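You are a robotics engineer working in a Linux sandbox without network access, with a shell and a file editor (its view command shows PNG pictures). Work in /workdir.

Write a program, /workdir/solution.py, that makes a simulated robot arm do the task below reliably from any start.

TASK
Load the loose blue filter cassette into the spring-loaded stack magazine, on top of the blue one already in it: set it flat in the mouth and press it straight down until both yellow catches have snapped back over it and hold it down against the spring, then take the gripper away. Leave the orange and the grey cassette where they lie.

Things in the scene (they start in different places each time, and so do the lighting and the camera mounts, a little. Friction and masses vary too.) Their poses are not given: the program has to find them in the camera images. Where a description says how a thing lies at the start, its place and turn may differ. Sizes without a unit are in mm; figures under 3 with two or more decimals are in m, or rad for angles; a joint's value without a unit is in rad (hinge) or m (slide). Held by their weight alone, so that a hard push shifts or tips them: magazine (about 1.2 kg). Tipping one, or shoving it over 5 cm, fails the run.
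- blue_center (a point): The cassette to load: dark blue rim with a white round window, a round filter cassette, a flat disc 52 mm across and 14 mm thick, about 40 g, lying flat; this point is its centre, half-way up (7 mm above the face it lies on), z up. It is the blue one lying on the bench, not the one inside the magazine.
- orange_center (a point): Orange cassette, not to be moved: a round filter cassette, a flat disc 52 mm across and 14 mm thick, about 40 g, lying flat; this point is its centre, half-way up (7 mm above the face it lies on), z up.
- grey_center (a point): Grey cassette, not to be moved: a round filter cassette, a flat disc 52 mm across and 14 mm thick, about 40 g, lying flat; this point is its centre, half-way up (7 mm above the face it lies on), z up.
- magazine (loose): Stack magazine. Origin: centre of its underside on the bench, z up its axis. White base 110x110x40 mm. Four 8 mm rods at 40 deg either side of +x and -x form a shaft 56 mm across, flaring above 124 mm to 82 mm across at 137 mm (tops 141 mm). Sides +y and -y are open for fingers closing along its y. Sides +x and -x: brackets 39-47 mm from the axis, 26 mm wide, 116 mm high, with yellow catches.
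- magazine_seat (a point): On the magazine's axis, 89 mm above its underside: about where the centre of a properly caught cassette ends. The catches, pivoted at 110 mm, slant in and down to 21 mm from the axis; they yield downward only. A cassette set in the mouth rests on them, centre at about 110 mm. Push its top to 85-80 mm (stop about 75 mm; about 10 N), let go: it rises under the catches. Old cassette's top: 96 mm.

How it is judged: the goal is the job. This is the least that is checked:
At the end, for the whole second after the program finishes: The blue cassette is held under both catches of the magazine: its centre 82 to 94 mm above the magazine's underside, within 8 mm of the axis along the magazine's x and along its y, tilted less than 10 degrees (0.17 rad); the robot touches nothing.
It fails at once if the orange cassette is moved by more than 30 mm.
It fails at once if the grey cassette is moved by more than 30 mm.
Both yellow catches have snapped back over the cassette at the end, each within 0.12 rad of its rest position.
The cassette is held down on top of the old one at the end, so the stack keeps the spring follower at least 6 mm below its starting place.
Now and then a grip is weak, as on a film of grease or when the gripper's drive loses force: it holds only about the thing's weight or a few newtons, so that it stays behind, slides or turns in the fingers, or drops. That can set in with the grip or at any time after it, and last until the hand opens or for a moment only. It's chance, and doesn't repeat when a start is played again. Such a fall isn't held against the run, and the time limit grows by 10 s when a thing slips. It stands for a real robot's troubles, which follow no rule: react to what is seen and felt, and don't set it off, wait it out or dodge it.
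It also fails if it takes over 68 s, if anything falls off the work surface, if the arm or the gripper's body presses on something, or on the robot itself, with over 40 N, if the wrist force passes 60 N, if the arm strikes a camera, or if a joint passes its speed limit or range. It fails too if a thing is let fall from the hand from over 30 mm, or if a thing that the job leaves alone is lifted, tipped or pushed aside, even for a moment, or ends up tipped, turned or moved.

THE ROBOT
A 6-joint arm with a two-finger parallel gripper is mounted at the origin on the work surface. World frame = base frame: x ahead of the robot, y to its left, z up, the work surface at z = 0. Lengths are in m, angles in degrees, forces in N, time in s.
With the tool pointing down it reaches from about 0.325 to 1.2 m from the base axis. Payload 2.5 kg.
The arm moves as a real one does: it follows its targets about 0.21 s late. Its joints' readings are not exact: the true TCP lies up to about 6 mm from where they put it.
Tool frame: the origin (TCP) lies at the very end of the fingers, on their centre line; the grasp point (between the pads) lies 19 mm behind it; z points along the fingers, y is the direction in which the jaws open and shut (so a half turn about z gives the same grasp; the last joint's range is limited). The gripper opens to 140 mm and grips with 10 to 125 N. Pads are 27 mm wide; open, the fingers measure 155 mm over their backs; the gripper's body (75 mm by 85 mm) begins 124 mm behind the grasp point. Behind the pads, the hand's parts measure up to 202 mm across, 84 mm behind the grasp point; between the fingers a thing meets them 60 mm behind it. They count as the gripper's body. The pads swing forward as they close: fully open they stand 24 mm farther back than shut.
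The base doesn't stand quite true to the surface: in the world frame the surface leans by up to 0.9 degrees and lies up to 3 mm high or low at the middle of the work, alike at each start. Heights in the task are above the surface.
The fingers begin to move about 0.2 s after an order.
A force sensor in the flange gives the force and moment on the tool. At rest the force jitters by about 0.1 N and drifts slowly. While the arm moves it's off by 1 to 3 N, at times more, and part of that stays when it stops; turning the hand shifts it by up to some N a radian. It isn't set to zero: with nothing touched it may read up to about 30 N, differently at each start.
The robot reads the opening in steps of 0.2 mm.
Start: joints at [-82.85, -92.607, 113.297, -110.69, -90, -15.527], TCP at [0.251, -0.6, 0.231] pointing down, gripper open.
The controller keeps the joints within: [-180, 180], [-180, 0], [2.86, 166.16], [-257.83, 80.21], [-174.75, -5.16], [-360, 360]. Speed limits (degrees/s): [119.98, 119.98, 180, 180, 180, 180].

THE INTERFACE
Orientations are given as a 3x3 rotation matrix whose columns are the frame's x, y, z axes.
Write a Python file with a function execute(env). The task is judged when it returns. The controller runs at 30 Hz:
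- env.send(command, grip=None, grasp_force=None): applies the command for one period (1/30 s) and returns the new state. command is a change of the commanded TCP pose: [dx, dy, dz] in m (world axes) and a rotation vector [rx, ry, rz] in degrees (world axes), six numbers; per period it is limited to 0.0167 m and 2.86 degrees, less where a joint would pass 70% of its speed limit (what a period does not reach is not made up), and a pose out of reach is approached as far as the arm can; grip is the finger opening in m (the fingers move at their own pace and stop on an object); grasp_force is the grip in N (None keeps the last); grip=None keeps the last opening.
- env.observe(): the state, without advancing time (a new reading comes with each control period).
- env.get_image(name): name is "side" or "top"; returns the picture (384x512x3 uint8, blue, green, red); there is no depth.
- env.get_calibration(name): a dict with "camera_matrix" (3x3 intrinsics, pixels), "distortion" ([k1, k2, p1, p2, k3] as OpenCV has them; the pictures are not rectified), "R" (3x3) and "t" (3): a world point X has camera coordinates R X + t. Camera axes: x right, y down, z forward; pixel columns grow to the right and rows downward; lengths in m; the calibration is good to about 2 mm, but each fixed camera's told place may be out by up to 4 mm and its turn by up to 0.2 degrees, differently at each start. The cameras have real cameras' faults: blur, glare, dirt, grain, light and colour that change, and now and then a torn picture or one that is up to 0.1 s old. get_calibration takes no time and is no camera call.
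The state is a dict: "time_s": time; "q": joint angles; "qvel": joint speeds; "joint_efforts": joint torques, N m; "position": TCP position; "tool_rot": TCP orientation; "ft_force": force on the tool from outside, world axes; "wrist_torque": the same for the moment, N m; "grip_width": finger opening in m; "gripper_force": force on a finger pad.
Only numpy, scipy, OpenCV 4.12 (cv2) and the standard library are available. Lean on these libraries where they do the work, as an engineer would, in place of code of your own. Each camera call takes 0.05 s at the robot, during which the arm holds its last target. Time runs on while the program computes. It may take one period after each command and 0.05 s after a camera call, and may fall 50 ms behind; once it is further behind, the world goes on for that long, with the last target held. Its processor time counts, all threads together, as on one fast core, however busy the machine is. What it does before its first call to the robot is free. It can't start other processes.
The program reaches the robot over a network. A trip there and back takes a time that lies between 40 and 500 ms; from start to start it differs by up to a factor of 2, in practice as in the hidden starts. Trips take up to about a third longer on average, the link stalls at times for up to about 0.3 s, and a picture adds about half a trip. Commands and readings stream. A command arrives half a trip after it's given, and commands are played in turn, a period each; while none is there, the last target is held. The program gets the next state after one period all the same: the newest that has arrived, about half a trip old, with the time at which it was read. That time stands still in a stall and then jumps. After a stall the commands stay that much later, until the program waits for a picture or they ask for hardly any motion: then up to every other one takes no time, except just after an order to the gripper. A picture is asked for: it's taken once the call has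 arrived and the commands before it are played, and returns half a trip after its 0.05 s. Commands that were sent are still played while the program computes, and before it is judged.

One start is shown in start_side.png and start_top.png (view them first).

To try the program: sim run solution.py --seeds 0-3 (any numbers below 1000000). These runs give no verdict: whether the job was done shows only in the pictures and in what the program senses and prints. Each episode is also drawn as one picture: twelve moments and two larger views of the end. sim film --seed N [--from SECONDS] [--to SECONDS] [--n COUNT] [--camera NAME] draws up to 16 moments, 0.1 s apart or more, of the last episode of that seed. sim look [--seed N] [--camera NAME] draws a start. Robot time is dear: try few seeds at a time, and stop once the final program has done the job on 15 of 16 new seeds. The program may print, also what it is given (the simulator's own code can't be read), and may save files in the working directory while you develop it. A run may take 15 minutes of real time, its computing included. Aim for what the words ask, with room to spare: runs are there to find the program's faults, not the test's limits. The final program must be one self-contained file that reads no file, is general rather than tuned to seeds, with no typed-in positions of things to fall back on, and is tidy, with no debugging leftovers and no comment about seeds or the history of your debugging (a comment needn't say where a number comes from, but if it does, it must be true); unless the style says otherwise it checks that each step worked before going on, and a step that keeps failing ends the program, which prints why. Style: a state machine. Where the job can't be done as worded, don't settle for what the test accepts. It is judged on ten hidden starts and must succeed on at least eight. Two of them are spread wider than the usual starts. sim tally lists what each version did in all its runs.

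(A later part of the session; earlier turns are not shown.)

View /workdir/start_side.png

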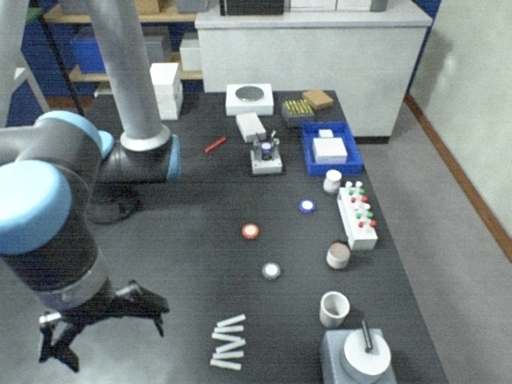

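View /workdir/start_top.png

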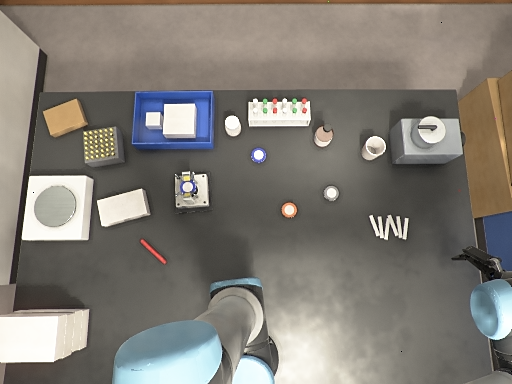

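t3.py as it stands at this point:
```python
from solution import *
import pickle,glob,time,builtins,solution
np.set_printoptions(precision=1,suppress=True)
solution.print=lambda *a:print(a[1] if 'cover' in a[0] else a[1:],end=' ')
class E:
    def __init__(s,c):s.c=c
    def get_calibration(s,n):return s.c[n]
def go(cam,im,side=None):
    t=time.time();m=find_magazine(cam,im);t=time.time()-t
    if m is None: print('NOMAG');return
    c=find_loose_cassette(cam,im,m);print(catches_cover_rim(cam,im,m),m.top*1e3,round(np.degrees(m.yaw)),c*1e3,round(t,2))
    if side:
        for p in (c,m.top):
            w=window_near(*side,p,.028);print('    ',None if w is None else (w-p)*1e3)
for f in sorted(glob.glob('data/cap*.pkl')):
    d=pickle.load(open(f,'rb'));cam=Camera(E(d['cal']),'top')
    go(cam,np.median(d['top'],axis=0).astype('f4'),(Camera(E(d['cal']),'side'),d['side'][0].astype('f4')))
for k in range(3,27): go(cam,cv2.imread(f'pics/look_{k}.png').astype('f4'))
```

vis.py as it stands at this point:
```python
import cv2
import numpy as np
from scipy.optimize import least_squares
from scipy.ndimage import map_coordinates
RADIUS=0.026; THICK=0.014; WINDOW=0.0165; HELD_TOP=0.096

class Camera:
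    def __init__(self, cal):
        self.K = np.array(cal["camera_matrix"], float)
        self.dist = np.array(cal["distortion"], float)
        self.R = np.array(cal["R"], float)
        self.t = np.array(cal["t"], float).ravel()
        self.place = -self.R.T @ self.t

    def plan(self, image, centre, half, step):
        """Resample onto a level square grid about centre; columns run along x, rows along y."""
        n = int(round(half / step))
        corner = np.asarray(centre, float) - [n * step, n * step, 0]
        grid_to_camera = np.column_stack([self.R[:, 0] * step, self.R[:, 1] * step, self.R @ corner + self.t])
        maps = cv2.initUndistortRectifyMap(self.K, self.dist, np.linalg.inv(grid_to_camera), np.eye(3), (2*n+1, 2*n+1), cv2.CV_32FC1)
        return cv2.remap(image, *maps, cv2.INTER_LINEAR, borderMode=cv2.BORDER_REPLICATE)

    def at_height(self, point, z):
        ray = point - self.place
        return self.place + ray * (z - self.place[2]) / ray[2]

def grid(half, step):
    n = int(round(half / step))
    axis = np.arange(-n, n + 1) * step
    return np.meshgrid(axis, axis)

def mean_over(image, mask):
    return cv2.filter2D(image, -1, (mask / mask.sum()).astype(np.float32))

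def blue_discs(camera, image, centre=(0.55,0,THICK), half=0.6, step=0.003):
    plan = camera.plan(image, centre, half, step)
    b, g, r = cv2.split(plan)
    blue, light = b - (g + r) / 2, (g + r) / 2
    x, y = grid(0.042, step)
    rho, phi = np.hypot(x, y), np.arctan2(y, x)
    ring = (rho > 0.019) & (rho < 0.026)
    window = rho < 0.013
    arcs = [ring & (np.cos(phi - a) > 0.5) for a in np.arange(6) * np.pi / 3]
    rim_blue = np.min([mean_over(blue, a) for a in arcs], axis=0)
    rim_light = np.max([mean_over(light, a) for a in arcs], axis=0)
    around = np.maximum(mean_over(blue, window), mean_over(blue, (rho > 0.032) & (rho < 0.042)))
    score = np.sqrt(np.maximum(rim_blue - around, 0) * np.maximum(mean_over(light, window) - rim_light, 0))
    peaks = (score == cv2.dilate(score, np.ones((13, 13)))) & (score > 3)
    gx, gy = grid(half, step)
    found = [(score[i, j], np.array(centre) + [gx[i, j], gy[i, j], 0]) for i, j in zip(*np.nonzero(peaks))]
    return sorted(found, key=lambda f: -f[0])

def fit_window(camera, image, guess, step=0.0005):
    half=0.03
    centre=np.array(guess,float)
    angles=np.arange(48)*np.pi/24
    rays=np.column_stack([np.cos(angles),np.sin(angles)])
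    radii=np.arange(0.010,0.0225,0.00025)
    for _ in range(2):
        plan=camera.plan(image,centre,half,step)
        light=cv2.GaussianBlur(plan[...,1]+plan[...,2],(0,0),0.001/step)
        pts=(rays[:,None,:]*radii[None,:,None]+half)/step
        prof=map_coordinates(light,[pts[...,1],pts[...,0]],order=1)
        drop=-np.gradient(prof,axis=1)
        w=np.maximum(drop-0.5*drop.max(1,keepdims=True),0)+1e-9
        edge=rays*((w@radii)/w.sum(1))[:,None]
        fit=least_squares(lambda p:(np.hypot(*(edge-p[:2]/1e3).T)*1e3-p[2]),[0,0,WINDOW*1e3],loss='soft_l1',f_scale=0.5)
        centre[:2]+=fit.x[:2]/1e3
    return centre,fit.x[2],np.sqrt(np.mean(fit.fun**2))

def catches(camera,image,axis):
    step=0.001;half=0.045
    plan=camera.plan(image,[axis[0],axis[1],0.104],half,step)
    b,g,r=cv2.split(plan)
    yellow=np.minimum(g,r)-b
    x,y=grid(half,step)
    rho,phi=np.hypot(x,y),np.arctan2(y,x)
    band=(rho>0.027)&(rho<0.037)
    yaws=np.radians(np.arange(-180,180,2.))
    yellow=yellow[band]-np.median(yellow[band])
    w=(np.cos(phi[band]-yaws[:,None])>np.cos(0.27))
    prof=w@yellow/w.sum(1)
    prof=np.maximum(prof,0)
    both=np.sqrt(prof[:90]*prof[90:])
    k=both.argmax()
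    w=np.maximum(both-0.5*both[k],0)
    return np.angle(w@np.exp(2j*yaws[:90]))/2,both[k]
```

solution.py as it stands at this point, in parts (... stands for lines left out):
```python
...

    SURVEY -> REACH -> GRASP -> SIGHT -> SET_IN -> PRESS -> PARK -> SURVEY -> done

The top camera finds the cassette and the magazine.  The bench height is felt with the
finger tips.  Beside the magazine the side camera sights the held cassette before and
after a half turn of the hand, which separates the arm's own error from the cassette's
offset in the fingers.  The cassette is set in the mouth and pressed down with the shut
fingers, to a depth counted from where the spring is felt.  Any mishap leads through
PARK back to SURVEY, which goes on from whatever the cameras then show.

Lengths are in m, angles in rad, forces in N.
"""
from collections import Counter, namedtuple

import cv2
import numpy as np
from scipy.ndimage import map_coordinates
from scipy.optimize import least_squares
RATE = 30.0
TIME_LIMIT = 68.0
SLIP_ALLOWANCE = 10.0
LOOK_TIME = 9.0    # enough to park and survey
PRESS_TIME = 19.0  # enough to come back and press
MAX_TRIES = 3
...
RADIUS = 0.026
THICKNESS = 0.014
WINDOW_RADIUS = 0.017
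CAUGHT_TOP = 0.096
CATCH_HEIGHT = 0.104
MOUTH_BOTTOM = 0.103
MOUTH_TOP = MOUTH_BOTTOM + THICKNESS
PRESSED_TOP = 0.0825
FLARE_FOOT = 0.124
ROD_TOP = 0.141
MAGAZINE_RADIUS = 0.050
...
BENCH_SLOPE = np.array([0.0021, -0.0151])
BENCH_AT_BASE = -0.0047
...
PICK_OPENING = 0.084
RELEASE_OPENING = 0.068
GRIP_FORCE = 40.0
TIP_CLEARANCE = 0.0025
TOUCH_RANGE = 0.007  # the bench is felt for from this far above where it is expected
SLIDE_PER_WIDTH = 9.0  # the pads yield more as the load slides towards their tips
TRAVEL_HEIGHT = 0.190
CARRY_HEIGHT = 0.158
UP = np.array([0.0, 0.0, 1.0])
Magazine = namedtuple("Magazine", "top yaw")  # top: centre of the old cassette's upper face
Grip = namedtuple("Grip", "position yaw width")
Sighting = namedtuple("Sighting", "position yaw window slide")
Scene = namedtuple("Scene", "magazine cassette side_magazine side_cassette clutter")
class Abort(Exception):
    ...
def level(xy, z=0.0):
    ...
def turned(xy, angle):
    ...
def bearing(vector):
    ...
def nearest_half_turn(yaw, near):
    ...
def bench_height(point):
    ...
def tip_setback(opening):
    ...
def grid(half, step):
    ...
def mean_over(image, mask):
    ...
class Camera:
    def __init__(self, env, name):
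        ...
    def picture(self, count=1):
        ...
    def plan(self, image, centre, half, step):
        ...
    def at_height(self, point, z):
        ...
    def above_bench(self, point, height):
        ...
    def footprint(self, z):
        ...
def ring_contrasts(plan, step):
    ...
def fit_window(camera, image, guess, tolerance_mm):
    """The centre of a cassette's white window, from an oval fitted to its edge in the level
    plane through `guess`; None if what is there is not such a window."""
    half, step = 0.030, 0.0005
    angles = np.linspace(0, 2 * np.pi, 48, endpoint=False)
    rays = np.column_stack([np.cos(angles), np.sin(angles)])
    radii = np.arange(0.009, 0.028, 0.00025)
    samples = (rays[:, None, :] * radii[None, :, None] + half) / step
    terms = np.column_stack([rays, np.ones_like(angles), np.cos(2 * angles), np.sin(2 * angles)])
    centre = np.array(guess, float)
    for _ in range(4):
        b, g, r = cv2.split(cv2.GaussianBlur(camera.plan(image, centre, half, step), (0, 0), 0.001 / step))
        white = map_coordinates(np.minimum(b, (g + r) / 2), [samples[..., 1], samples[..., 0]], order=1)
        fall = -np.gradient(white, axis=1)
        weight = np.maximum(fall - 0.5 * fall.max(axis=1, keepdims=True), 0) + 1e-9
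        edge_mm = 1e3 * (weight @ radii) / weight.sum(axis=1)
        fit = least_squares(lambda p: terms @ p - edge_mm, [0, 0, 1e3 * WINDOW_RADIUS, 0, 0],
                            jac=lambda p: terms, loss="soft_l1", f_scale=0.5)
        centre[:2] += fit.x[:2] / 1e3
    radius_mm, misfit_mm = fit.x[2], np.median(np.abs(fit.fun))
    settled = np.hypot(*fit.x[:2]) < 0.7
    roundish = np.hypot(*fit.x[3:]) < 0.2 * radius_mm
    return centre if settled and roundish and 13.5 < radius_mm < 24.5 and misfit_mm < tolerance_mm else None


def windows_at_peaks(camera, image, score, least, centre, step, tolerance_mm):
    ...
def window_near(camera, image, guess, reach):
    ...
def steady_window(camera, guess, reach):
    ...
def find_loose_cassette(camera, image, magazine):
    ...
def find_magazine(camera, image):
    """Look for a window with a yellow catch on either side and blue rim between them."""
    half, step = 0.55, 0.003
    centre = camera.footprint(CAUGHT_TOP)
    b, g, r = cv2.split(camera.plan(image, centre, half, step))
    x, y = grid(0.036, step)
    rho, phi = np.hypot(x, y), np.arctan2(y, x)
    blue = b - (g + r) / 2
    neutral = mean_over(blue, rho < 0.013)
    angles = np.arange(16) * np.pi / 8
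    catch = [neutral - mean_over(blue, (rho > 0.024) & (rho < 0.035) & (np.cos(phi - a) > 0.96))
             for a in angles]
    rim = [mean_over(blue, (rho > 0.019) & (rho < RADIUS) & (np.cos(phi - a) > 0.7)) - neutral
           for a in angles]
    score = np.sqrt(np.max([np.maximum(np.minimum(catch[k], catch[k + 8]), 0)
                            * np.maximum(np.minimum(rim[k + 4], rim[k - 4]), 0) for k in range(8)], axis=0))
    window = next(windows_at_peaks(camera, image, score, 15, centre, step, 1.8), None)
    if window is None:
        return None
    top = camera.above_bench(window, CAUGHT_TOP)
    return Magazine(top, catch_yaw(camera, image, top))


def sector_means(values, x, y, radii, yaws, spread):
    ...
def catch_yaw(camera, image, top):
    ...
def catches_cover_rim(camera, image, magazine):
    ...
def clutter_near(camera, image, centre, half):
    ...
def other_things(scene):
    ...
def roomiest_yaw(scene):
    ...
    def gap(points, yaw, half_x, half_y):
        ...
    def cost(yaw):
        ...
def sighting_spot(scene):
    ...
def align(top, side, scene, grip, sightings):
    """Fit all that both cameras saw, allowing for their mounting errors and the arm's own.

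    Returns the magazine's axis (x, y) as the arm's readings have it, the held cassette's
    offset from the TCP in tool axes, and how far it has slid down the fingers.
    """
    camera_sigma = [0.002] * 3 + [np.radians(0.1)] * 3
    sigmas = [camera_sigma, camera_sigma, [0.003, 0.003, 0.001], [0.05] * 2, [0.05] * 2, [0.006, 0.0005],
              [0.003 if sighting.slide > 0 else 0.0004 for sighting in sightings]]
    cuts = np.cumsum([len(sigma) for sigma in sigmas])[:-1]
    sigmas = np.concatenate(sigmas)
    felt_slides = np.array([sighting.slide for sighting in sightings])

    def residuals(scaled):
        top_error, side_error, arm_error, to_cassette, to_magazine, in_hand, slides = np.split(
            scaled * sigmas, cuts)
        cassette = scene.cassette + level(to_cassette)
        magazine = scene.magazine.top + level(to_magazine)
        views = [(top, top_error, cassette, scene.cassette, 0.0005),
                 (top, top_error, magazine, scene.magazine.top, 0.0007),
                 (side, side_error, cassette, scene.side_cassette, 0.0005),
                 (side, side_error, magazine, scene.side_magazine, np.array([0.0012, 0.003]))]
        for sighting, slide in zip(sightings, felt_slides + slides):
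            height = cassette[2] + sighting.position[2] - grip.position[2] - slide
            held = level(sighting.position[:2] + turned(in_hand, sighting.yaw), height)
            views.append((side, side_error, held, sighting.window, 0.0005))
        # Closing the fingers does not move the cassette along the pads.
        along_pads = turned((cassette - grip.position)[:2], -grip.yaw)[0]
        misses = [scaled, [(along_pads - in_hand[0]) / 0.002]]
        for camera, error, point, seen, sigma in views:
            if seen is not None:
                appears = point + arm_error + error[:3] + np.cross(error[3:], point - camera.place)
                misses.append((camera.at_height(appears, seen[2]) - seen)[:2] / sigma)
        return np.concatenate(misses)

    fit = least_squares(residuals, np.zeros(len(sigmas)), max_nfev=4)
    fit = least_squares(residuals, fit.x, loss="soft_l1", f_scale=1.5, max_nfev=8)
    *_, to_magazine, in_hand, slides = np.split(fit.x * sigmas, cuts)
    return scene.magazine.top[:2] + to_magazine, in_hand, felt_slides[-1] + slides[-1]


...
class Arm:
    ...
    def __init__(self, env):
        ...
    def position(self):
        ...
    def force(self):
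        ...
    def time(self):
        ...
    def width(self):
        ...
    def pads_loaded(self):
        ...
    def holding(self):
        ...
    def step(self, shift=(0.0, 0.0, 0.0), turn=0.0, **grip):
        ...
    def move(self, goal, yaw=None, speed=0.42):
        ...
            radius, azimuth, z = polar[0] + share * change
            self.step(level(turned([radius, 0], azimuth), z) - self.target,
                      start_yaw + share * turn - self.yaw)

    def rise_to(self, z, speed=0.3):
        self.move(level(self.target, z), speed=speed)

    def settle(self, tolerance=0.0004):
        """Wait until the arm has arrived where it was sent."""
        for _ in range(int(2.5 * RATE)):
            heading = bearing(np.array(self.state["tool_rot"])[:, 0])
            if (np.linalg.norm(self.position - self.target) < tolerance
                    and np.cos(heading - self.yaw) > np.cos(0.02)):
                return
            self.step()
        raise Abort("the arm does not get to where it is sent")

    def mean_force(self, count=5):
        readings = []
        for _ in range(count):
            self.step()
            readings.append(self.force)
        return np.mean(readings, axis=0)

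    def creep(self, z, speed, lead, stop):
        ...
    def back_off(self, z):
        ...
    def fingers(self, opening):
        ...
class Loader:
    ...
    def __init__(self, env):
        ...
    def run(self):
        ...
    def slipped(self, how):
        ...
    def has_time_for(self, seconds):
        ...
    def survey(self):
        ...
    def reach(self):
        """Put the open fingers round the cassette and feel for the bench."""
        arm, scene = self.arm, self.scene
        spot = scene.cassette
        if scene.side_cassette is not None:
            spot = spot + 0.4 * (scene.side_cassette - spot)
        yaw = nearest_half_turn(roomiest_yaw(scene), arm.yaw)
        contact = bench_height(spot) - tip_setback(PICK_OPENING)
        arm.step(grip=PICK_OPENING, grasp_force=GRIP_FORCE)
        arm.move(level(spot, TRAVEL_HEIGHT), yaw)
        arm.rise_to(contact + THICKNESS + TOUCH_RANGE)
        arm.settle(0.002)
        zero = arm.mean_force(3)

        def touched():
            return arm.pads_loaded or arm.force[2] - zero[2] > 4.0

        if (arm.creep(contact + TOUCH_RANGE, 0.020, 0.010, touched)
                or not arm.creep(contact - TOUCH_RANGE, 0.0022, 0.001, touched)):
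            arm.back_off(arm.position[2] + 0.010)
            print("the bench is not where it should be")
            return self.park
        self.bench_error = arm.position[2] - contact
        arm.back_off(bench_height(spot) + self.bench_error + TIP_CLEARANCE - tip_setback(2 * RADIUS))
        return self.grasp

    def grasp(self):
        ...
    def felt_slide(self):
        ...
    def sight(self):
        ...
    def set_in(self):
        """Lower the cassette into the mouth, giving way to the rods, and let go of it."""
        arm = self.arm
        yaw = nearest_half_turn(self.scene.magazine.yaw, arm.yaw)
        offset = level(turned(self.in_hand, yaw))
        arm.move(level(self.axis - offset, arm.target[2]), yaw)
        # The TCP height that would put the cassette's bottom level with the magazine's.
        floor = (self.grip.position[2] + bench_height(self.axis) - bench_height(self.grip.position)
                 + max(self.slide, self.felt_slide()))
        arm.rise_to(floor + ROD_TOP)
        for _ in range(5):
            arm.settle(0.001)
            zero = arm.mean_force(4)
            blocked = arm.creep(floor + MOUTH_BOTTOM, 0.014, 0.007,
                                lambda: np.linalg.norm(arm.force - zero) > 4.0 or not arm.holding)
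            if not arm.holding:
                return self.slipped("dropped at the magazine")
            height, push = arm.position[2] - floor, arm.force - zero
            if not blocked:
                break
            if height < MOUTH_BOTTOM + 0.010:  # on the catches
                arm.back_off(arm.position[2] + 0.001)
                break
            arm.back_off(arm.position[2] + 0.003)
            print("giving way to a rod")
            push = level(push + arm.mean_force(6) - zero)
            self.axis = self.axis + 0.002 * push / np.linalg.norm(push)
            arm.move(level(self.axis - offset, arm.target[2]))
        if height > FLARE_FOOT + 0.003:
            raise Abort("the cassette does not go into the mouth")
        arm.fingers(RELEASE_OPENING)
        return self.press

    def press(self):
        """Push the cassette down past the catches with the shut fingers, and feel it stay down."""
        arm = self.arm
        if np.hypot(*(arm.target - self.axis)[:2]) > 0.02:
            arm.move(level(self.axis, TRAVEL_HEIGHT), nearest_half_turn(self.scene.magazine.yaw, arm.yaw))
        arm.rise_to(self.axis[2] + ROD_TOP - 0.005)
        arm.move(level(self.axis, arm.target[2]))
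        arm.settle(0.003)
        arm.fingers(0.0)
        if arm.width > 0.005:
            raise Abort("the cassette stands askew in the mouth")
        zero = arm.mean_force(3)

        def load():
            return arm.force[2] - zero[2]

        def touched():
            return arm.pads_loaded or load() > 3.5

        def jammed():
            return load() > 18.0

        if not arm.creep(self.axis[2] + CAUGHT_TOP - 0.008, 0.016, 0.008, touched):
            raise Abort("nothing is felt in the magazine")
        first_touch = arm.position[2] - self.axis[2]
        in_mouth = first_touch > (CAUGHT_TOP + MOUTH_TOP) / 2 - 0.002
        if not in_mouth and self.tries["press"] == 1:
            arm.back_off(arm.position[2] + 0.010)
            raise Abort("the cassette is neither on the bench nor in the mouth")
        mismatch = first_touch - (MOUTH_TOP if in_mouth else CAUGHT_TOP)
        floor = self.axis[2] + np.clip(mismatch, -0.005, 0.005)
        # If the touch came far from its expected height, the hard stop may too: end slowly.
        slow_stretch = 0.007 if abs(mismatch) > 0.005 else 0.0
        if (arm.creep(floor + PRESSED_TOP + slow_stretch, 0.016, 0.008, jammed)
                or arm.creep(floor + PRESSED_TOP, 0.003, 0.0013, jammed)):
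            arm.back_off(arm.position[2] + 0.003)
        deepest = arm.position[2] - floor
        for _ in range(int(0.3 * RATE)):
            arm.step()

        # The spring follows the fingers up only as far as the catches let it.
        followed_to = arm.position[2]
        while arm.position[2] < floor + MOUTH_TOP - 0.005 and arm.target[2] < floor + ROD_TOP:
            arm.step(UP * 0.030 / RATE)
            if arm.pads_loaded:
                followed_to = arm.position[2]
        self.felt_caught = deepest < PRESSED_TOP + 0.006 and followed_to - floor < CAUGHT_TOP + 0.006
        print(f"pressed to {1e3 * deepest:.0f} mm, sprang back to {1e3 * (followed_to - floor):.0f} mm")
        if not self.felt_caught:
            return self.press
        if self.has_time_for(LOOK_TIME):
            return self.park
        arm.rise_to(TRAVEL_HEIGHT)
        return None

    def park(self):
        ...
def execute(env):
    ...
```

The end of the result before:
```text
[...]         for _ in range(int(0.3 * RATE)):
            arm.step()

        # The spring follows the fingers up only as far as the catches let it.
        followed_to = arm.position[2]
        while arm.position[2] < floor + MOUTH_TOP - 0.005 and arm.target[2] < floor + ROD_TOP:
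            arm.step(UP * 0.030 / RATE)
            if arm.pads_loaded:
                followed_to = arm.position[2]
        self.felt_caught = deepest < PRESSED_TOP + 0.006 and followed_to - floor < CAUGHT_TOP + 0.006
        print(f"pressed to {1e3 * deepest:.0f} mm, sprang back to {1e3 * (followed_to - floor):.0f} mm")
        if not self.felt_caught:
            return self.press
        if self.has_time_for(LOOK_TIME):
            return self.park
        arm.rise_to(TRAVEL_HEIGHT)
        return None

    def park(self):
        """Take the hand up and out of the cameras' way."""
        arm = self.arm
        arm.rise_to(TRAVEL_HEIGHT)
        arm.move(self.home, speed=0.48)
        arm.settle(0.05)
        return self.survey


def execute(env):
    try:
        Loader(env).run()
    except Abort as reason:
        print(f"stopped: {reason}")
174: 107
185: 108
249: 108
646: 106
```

```bash
cd /workdir; python3 - <<'E'
s=open('solution.py').read()
def rep(a,b):
    global s
    assert s.count(a)==1,a
    s=s.replace(a,b)
s=s.replace("rise_to","to_height")
rep("""fingers, to a depth counted from where the spring is felt.  Any mishap leads through
PARK back to SURVEY, which goes on from whatever the cameras then show.""","""fingers, to a depth counted from where they first touch it.  A drop or a missed grasp
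leads through PARK back to SURVEY, which goes on from whatever the cameras then show.""")
rep("arm.creep(contact - TOUCH_RANGE,","arm.creep(contact - 2 * TOUCH_RANGE,")
rep("""        b, g, r = cv2.split(cv2.GaussianBlur(camera.plan(image, centre, half, step), (0, 0), 0.001 / step))
""","""        plan = camera.plan(image, centre, half, step)
        b, g, r = cv2.split(cv2.GaussianBlur(plan, (0, 0), 0.001 / step))
""")
rep("""    roundish = np.hypot(*fit.x[3:]) < 0.2 * radius_mm
    return centre if settled and roundish and 13.5 < radius_mm < 24.5 and misfit_mm < tolerance_mm else None""","""    roundish = np.hypot(*fit.x[3:]) < 0.2 * radius_mm and misfit_mm < tolerance_mm
    return centre if settled and roundish and 13.5 < radius_mm < 24.5 else None""")
rep("""    score = np.sqrt(np.max([np.maximum(np.minimum(catch[k], catch[k + 8]), 0)
                            * np.maximum(np.minimum(rim[k + 4], rim[k - 4]), 0) for k in range(8)], axis=0))
""","""    catch, rim = np.maximum(catch, 0), np.maximum(rim, 0)
    score = np.sqrt(np.max([np.minimum(catch[k], catch[k + 8]) * np.minimum(rim[k + 4], rim[k - 4])
                            for k in range(8)], axis=0))
""")
rep("""            arm.move(level(self.axis, TRAVEL_HEIGHT), nearest_half_turn(self.scene.magazine.yaw, arm.yaw))
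""","""            yaw = nearest_half_turn(self.scene.magazine.yaw, arm.yaw)
            arm.move(level(self.axis, TRAVEL_HEIGHT), yaw)
""")
rep("""        # The TCP height that would put the cassette's bottom level with the magazine's.
        floor = (self.grip.position[2] + bench_height(self.axis) - bench_height(self.grip.position)
                 + max(self.slide, self.felt_slide()))
        arm.to_height(floor + ROD_TOP)
""","""
        def floor():
            \"\"\"The TCP height that would put the cassette's underside level with the magazine's.\"\"\"
            lean = bench_height(self.axis) - bench_height(self.grip.position)
            return self.grip.position[2] + lean + max(self.slide, self.felt_slide())

        arm.to_height(floor() + ROD_TOP)
""")
rep("arm.creep(floor + MOUTH_BOTTOM","arm.creep(floor() + MOUTH_BOTTOM")
rep("height, push = arm.position[2] - floor,","height, push = arm.position[2] - floor(),")
rep("""    sigmas = [camera_sigma, camera_sigma, [0.003, 0.003, 0.001], [0.05] * 2, [0.05] * 2, [0.006, 0.0005],
              [0.003 if sighting.slide > 0 else 0.0004 for sighting in sightings]]""","""    sigmas = [camera_sigma, camera_sigma,  # shift and turn of either camera
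              [0.003, 0.003, 0.001],       # the arm's error
              [0.05] * 2, [0.05] * 2,      # corrections to the cassette's and the magazine's place
              [0.006, 0.0005],             # offset in the fingers, along the pads and across them
              [0.003 if sighting.slide > 0 else 0.0004 for sighting in sightings]]""")
rep("    def settle(self, tolerance=0.0004):","    def settle(self, tolerance):")
rep("    def mean_force(self, count=5):","    def mean_force(self, count):")
rep("""True if `stop()` came first.\"\"\"""","""True if `stop()` came first or
        the arm could not get there.\"\"\"""")
rep("""    def to_height(self, z, speed=0.3):
        self.move(level(self.target, z), speed=speed)""","""    def to_height(self, z):
        self.move(level(self.target, z), speed=0.3)""")
open('solution.py','w').write(s)
E
python3 t3.py | grep -c -E "NOMAG|False"; sim run solution.py --seeds 1000-1007 | grep -v -e '->' -e printed
```

```text
0
seed 1000: ran (39.4 s, 0.22 s of it while the program computed)
  peaks (forces smoothed over 0.04 s; joint_speed as a share of its limit): {'wrist_N': 25.09, 'joint_speed': 0.46}
    pressed to 84 mm, sprang back to 95 mm
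    done: the cassette is held under the catches
seed 1001: ran (40.35 s, 0.24 s of it while the program computed)
  peaks (forces smoothed over 0.04 s; joint_speed as a share of its limit): {'wrist_N': 32.18, 'joint_speed': 0.51}
    giving way to a rod
    pressed to 84 mm, sprang back to 96 mm
    done: the cassette is held under the catches
seed 1002: ran (38.53 s, 0.25 s of it while the program computed)
  peaks (forces smoothed over 0.04 s; joint_speed as a share of its limit): {'wrist_N': 19.72, 'joint_speed': 0.46}
    pressed to 84 mm, sprang back to 96 mm
    done: the cassette is held under the catches
seed 1003: ran (36.22 s, 0.26 s of it while the program computed)
  peaks (forces smoothed over 0.04 s; joint_speed as a share of its limit): {'wrist_N': 22.7, 'joint_speed': 0.51}
    pressed to 83 mm, sprang back to 96 mm
    done: the cassette is held under the catches
seed 1004: ran (40.08 s, 0.36 s of it while the program computed)
  peaks (forces smoothed over 0.04 s; joint_speed as a share of its limit): {'wrist_N': 32.19, 'joint_speed': 0.46}
    pressed to 84 mm, sprang back to 95 mm
    done: the cassette is held under the catches
seed 1005: ran (40.06 s, 0.28 s of it while the program computed)
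  peaks (forces smoothed over 0.04 s; joint_speed as a share of its limit): {'wrist_N': 22.1, 'joint_speed': 0.57}
    the grip has changed; allowing for a slide in the fingers
    pressed to 84 mm, sprang back to 95 mm
    done: the cassette is held under the catches
seed 1006: ran (35.13 s, 0.26 s of it while the program computed)
  peaks (forces smoothed over 0.04 s; joint_speed as a share of its limit): {'wrist_N': 15.97, 'joint_speed': 0.46}
    pressed to 83 mm, sprang back to 95 mm
    done: the cassette is held under the catches
seed 1007: ran (39.66 s, 0.21 s of it while the program computed)
  peaks (forces smoothed over 0.04 s; joint_speed as a share of its limit): {'wrist_N': 21.73, 'joint_speed': 0.54}
    pressed to 84 mm, sprang back to 96 mm
    done: the cassette is held under the catches
seed 1000 drawn, picture: /workdir/pics/film_32_1000.png
seed 1001 drawn, picture: /workdir/pics/film_32_1001.png
seed 1002 drawn, picture: /workdir/pics/film_32_1002.png
seed 1003 drawn, picture: /workdir/pics/film_32_1003.png
seed 1004 drawn, picture: /workdir/pics/film_32_1004.png
seed 1005 drawn, picture: /workdir/pics/film_32_1005.png
seed 1006 drawn, picture: /workdir/pics/film_32_1006.png
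seed 1007 drawn, picture: /workdir/pics/film_32_1007.png
8 run
```

```bash
cd /workdir; sim run solution.py --seeds 1008-1015 | grep -v -e '->' -e printed -e drawn; python3 - <<'E'
import cv2,glob,numpy as np
out=[]
for s in range(1000,1016):
    a=cv2.imread(glob.glob(f'pics/film_*_{s}.png')[0]);t=a[675+90:675+310,130:480].copy();t=cv2.resize(t,None,fx=1.35,fy=1.35,interpolation=cv2.INTER_CUBIC)
    cv2.putText(t,str(s),(4,290),0,.6,(0,255,255),2);out.append(t)
cv2.imwrite('c.png',np.vstack([np.hstack(out[i:i+4]) for i in range(0,16,4)]))
E
sim tally
```

View /workdir/c.png

```text
seed 1008: ran (40.54 s, 0.34 s of it while the program computed)
  peaks (forces smoothed over 0.04 s; joint_speed as a share of its limit): {'wrist_N': 18.67, 'joint_speed': 0.57}
    giving way to a rod
    pressed to 84 mm, sprang back to 95 mm
    done: the cassette is held under the catches
seed 1009: ran (35.37 s, 0.34 s of it while the program computed)
  peaks (forces smoothed over 0.04 s; joint_speed as a share of its limit): {'wrist_N': 17.75, 'joint_speed': 0.46}
    the grip has changed; allowing for a slide in the fingers
    pressed to 84 mm, sprang back to 95 mm
    done: the cassette is held under the catches
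seed 1010: ran (34.59 s, 0.28 s of it while the program computed)
  peaks (forces smoothed over 0.04 s; joint_speed as a share of its limit): {'wrist_N': 12.64, 'joint_speed': 0.57}
    pressed to 84 mm, sprang back to 96 mm
    done: the cassette is held under the catches
seed 1011: ran (36.79 s, 0.33 s of it while the program computed)
  peaks (forces smoothed over 0.04 s; joint_speed as a share of its limit): {'wrist_N': 29.69, 'joint_speed': 0.46}
    pressed to 84 mm, sprang back to 95 mm
    done: the cassette is held under the catches
seed 1012: ran (36.69 s, 0.29 s of it while the program computed)
  peaks (forces smoothed over 0.04 s; joint_speed as a share of its limit): {'wrist_N': 30.86, 'joint_speed': 0.58}
    pressed to 84 mm, sprang back to 95 mm
    done: the cassette is held under the catches
seed 1013: ran (34.93 s, 0.27 s of it while the program computed)
  peaks (forces smoothed over 0.04 s; joint_speed as a share of its limit): {'wrist_N': 18.27, 'joint_speed': 0.56}
    the held cassette is not made out; the rods will have to guide it
    pressed to 84 mm, sprang back to 95 mm
    done: the cassette is held under the catches
seed 1014: ran (36.29 s, 0.28 s of it while the program computed)
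  peaks (forces smoothed over 0.04 s; joint_speed as a share of its limit): {'wrist_N': 22.95, 'joint_speed': 0.52}
    pressed to 84 mm, sprang back to 96 mm
    done: the cassette is held under the catches
seed 1015: ran (56.09 s, 0.29 s of it while the program computed)
  peaks (forces smoothed over 0.04 s; joint_speed as a share of its limit): {'wrist_N': 32.92, 'joint_speed': 0.46}
    the cassette stayed behind
    pressed to 84 mm, sprang back to 96 mm
    done: the cassette is held under the catches
8 run
version 1, cap.py: 8 runs, on seeds 0-7; peak wrist force 0 N, highest fall 0 mm, largest shift of a thing to be left alone 0 mm
version 2, dev.py: 1 runs, on seeds 0; peak wrist force 61 N, highest fall 0 mm, largest shift of a thing to be left alone 0 mm
version 3, dev.py: 1 runs, on seeds 0; peak wrist force 26 N, highest fall 7 mm, largest shift of a thing to be left alone 0 mm
version 4, dev.py: 1 runs, on seeds 0; peak wrist force 25 N, highest fall 0 mm, largest shift of a thing to be left alone 13 mm
version 5, dev.py: 11 runs, on seeds 1-4,105,108-113; peak wrist force 29 N, highest fall 7 mm, largest shift of a thing to be left alone 13 mm
version 6, dev.py: 1 runs, on seeds 20; peak wrist force 21 N, highest fall 124 mm, largest shift of a thing to be left alone 13 mm
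version 7, dev.py: 1 runs, on seeds 21; peak wrist force 30 N, highest fall 19 mm, largest shift of a thing to be left alone 13 mm
version 8, solution.py as it stands: 16 runs, on seeds 1000-1015; peak wrist force 33 N, highest fall 0 mm, largest shift of a thing to be left alone 13 mm
```

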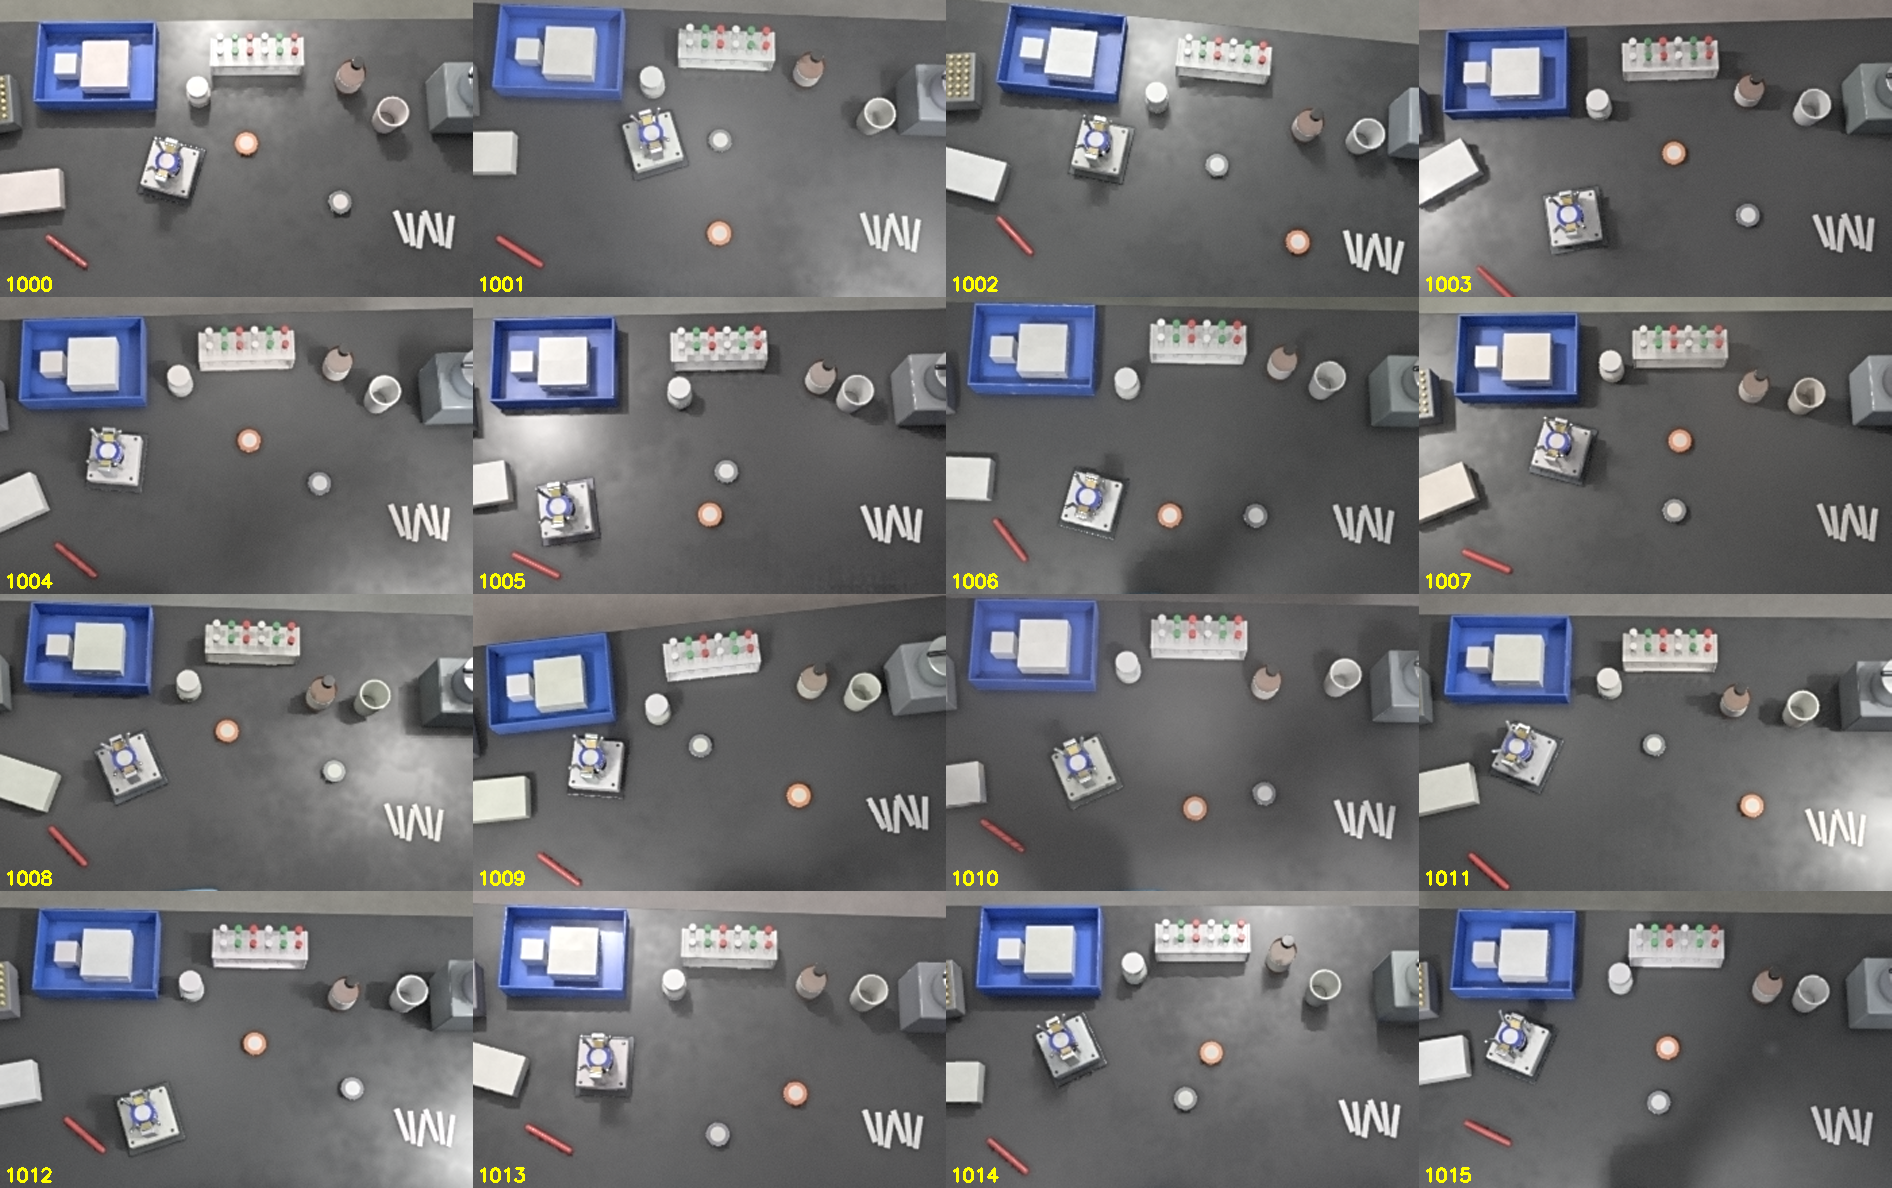

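```bash
cd /workdir; cat > t6.py <<'E'
from solution import *
import pickle,glob
np.set_printoptions(precision=1,suppress=True)
class E:
    def __init__(s,c):s.c=c
    def get_calibration(s,n):return s.c[n]
out=[]
for f in sorted(glob.glob('data/run_*.pkl')):
    d=pickle.load(open(f,'rb'));top=Camera(E(d['cal']),'top');T=[im for n,k,im in d['im'] if n=='top']
    a,b=[np.median(x,axis=0).astype('f4') for x in(T[:3],T[-3:])]
    c=top.footprint(.014);l,_=ring_contrasts(top.plan(b,c,.4,.003),.003)
    r=[]
    for w in windows_at_peaks(top,b,l,30,c,.003,.9):
        v=window_near(top,a,w,.02);r.append(None if v is None else round(1e3*float(np.linalg.norm(v-w)),1))
    print(f,'windows moved mm',r,'magazine',(find_magazine(top,b).top-find_magazine(top,a).top)[:2]*1e3)
    g=lambda x:cv2.GaussianBlur(x.mean(2)/x[100:250,130:380].mean(),(0,0),1)
    out.append(np.clip(128+150*(g(b)-g(a)),0,255).astype('u1')[70:290,20:470])
while len(out)%4:out.append(out[0]*0)
cv2.imwrite('c.png',np.vstack([np.hstack(out[i:i+4]) for i in range(0,len(out),4)]))
E
python3 t6.py; grep -n -i -E "dbg|seed" solution.py
```

View /workdir/c.png

```text
data/run_12038.pkl windows moved mm [2.7, 0.0] magazine [ 2.4 -0.4]
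data/run_13730.pkl windows moved mm [2.7, 1.1] magazine [ 1.8 -1.7]
data/run_14927.pkl windows moved mm [1.5, None] magazine [1.4 0.2]
data/run_15335.pkl windows moved mm [0.2] magazine [1.4 1.3]
data/run_1669.pkl windows moved mm [0.1, 2.4] magazine [ 1.5 -1.8]
data/run_500.pkl windows moved mm [3.2, 0.7] magazine [1.5 2.7]
data/run_5252.pkl windows moved mm [0.4] magazine [ 0.2 -3.5]
data/run_5877.pkl windows moved mm [0.2, 2.5] magazine [1. 2.]
data/run_6514.pkl windows moved mm [1.9] magazine [0.7 1.7]
data/run_6629.pkl windows moved mm [0.1, 1.8] magazine [0.8 1.5]
data/run_6900.pkl windows moved mm [1.5, None] magazine [ 1.4 -0.1]
data/run_7570.pkl windows moved mm [2.2, 0.1] magazine [1.8 1. ]
data/run_8322.pkl windows moved mm [2.3, 0.1] magazine [1.9 1.3]
data/run_9144.pkl windows moved mm [0.9, 0.1] magazine [0.8 0.4]
```

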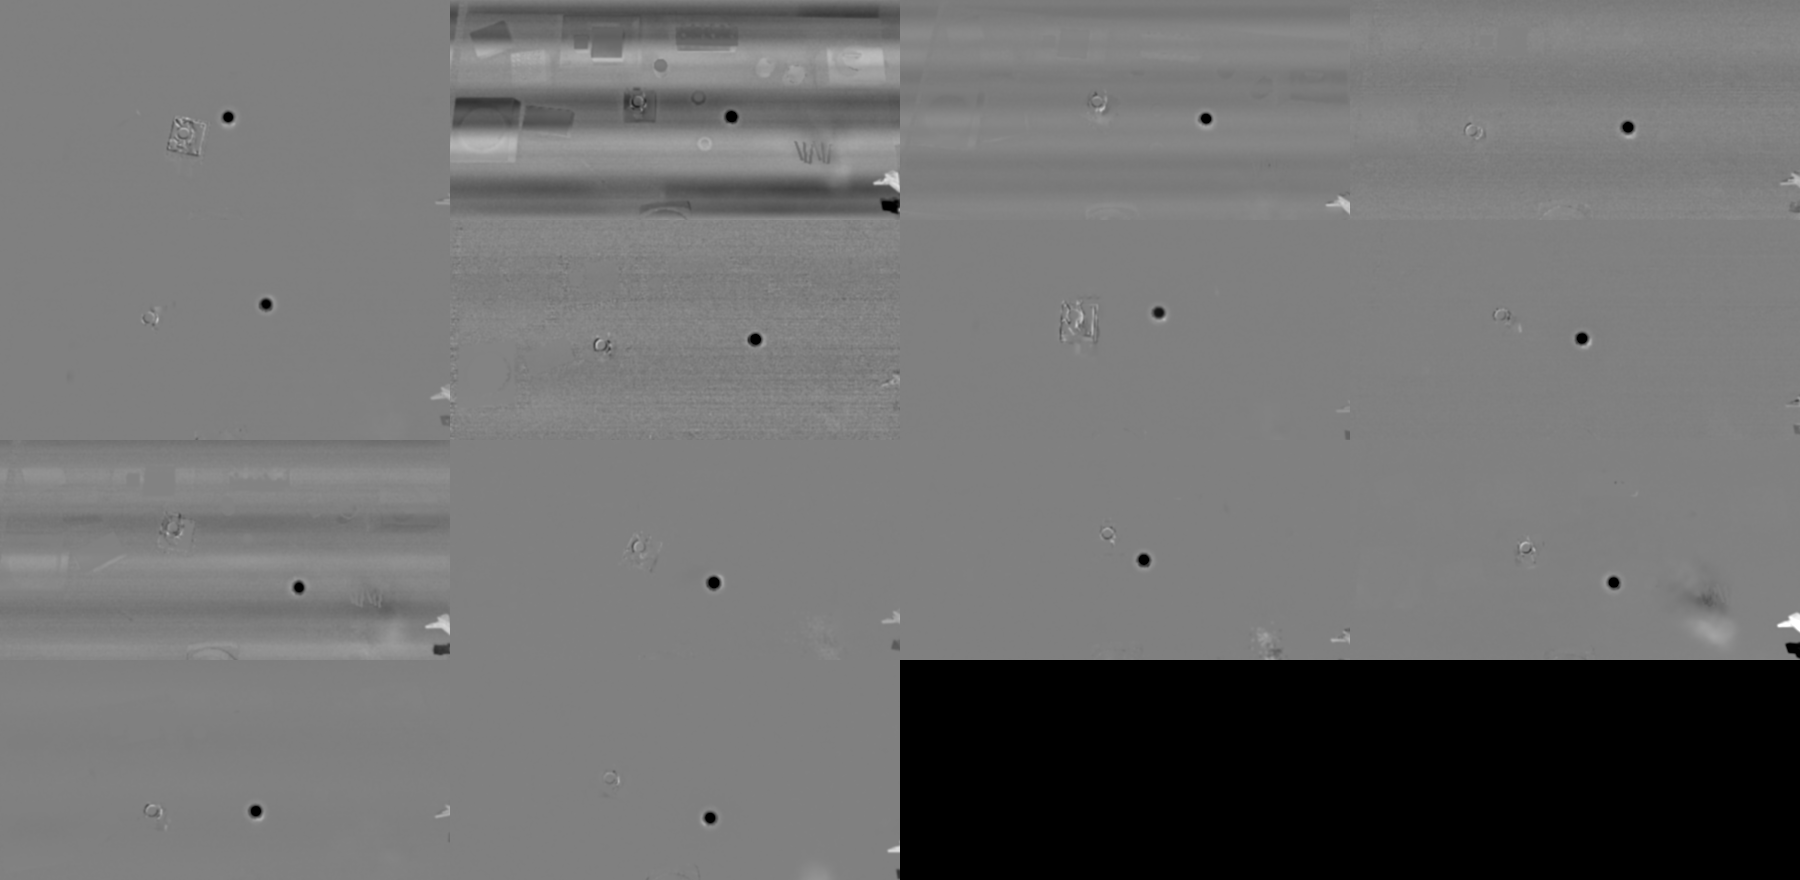

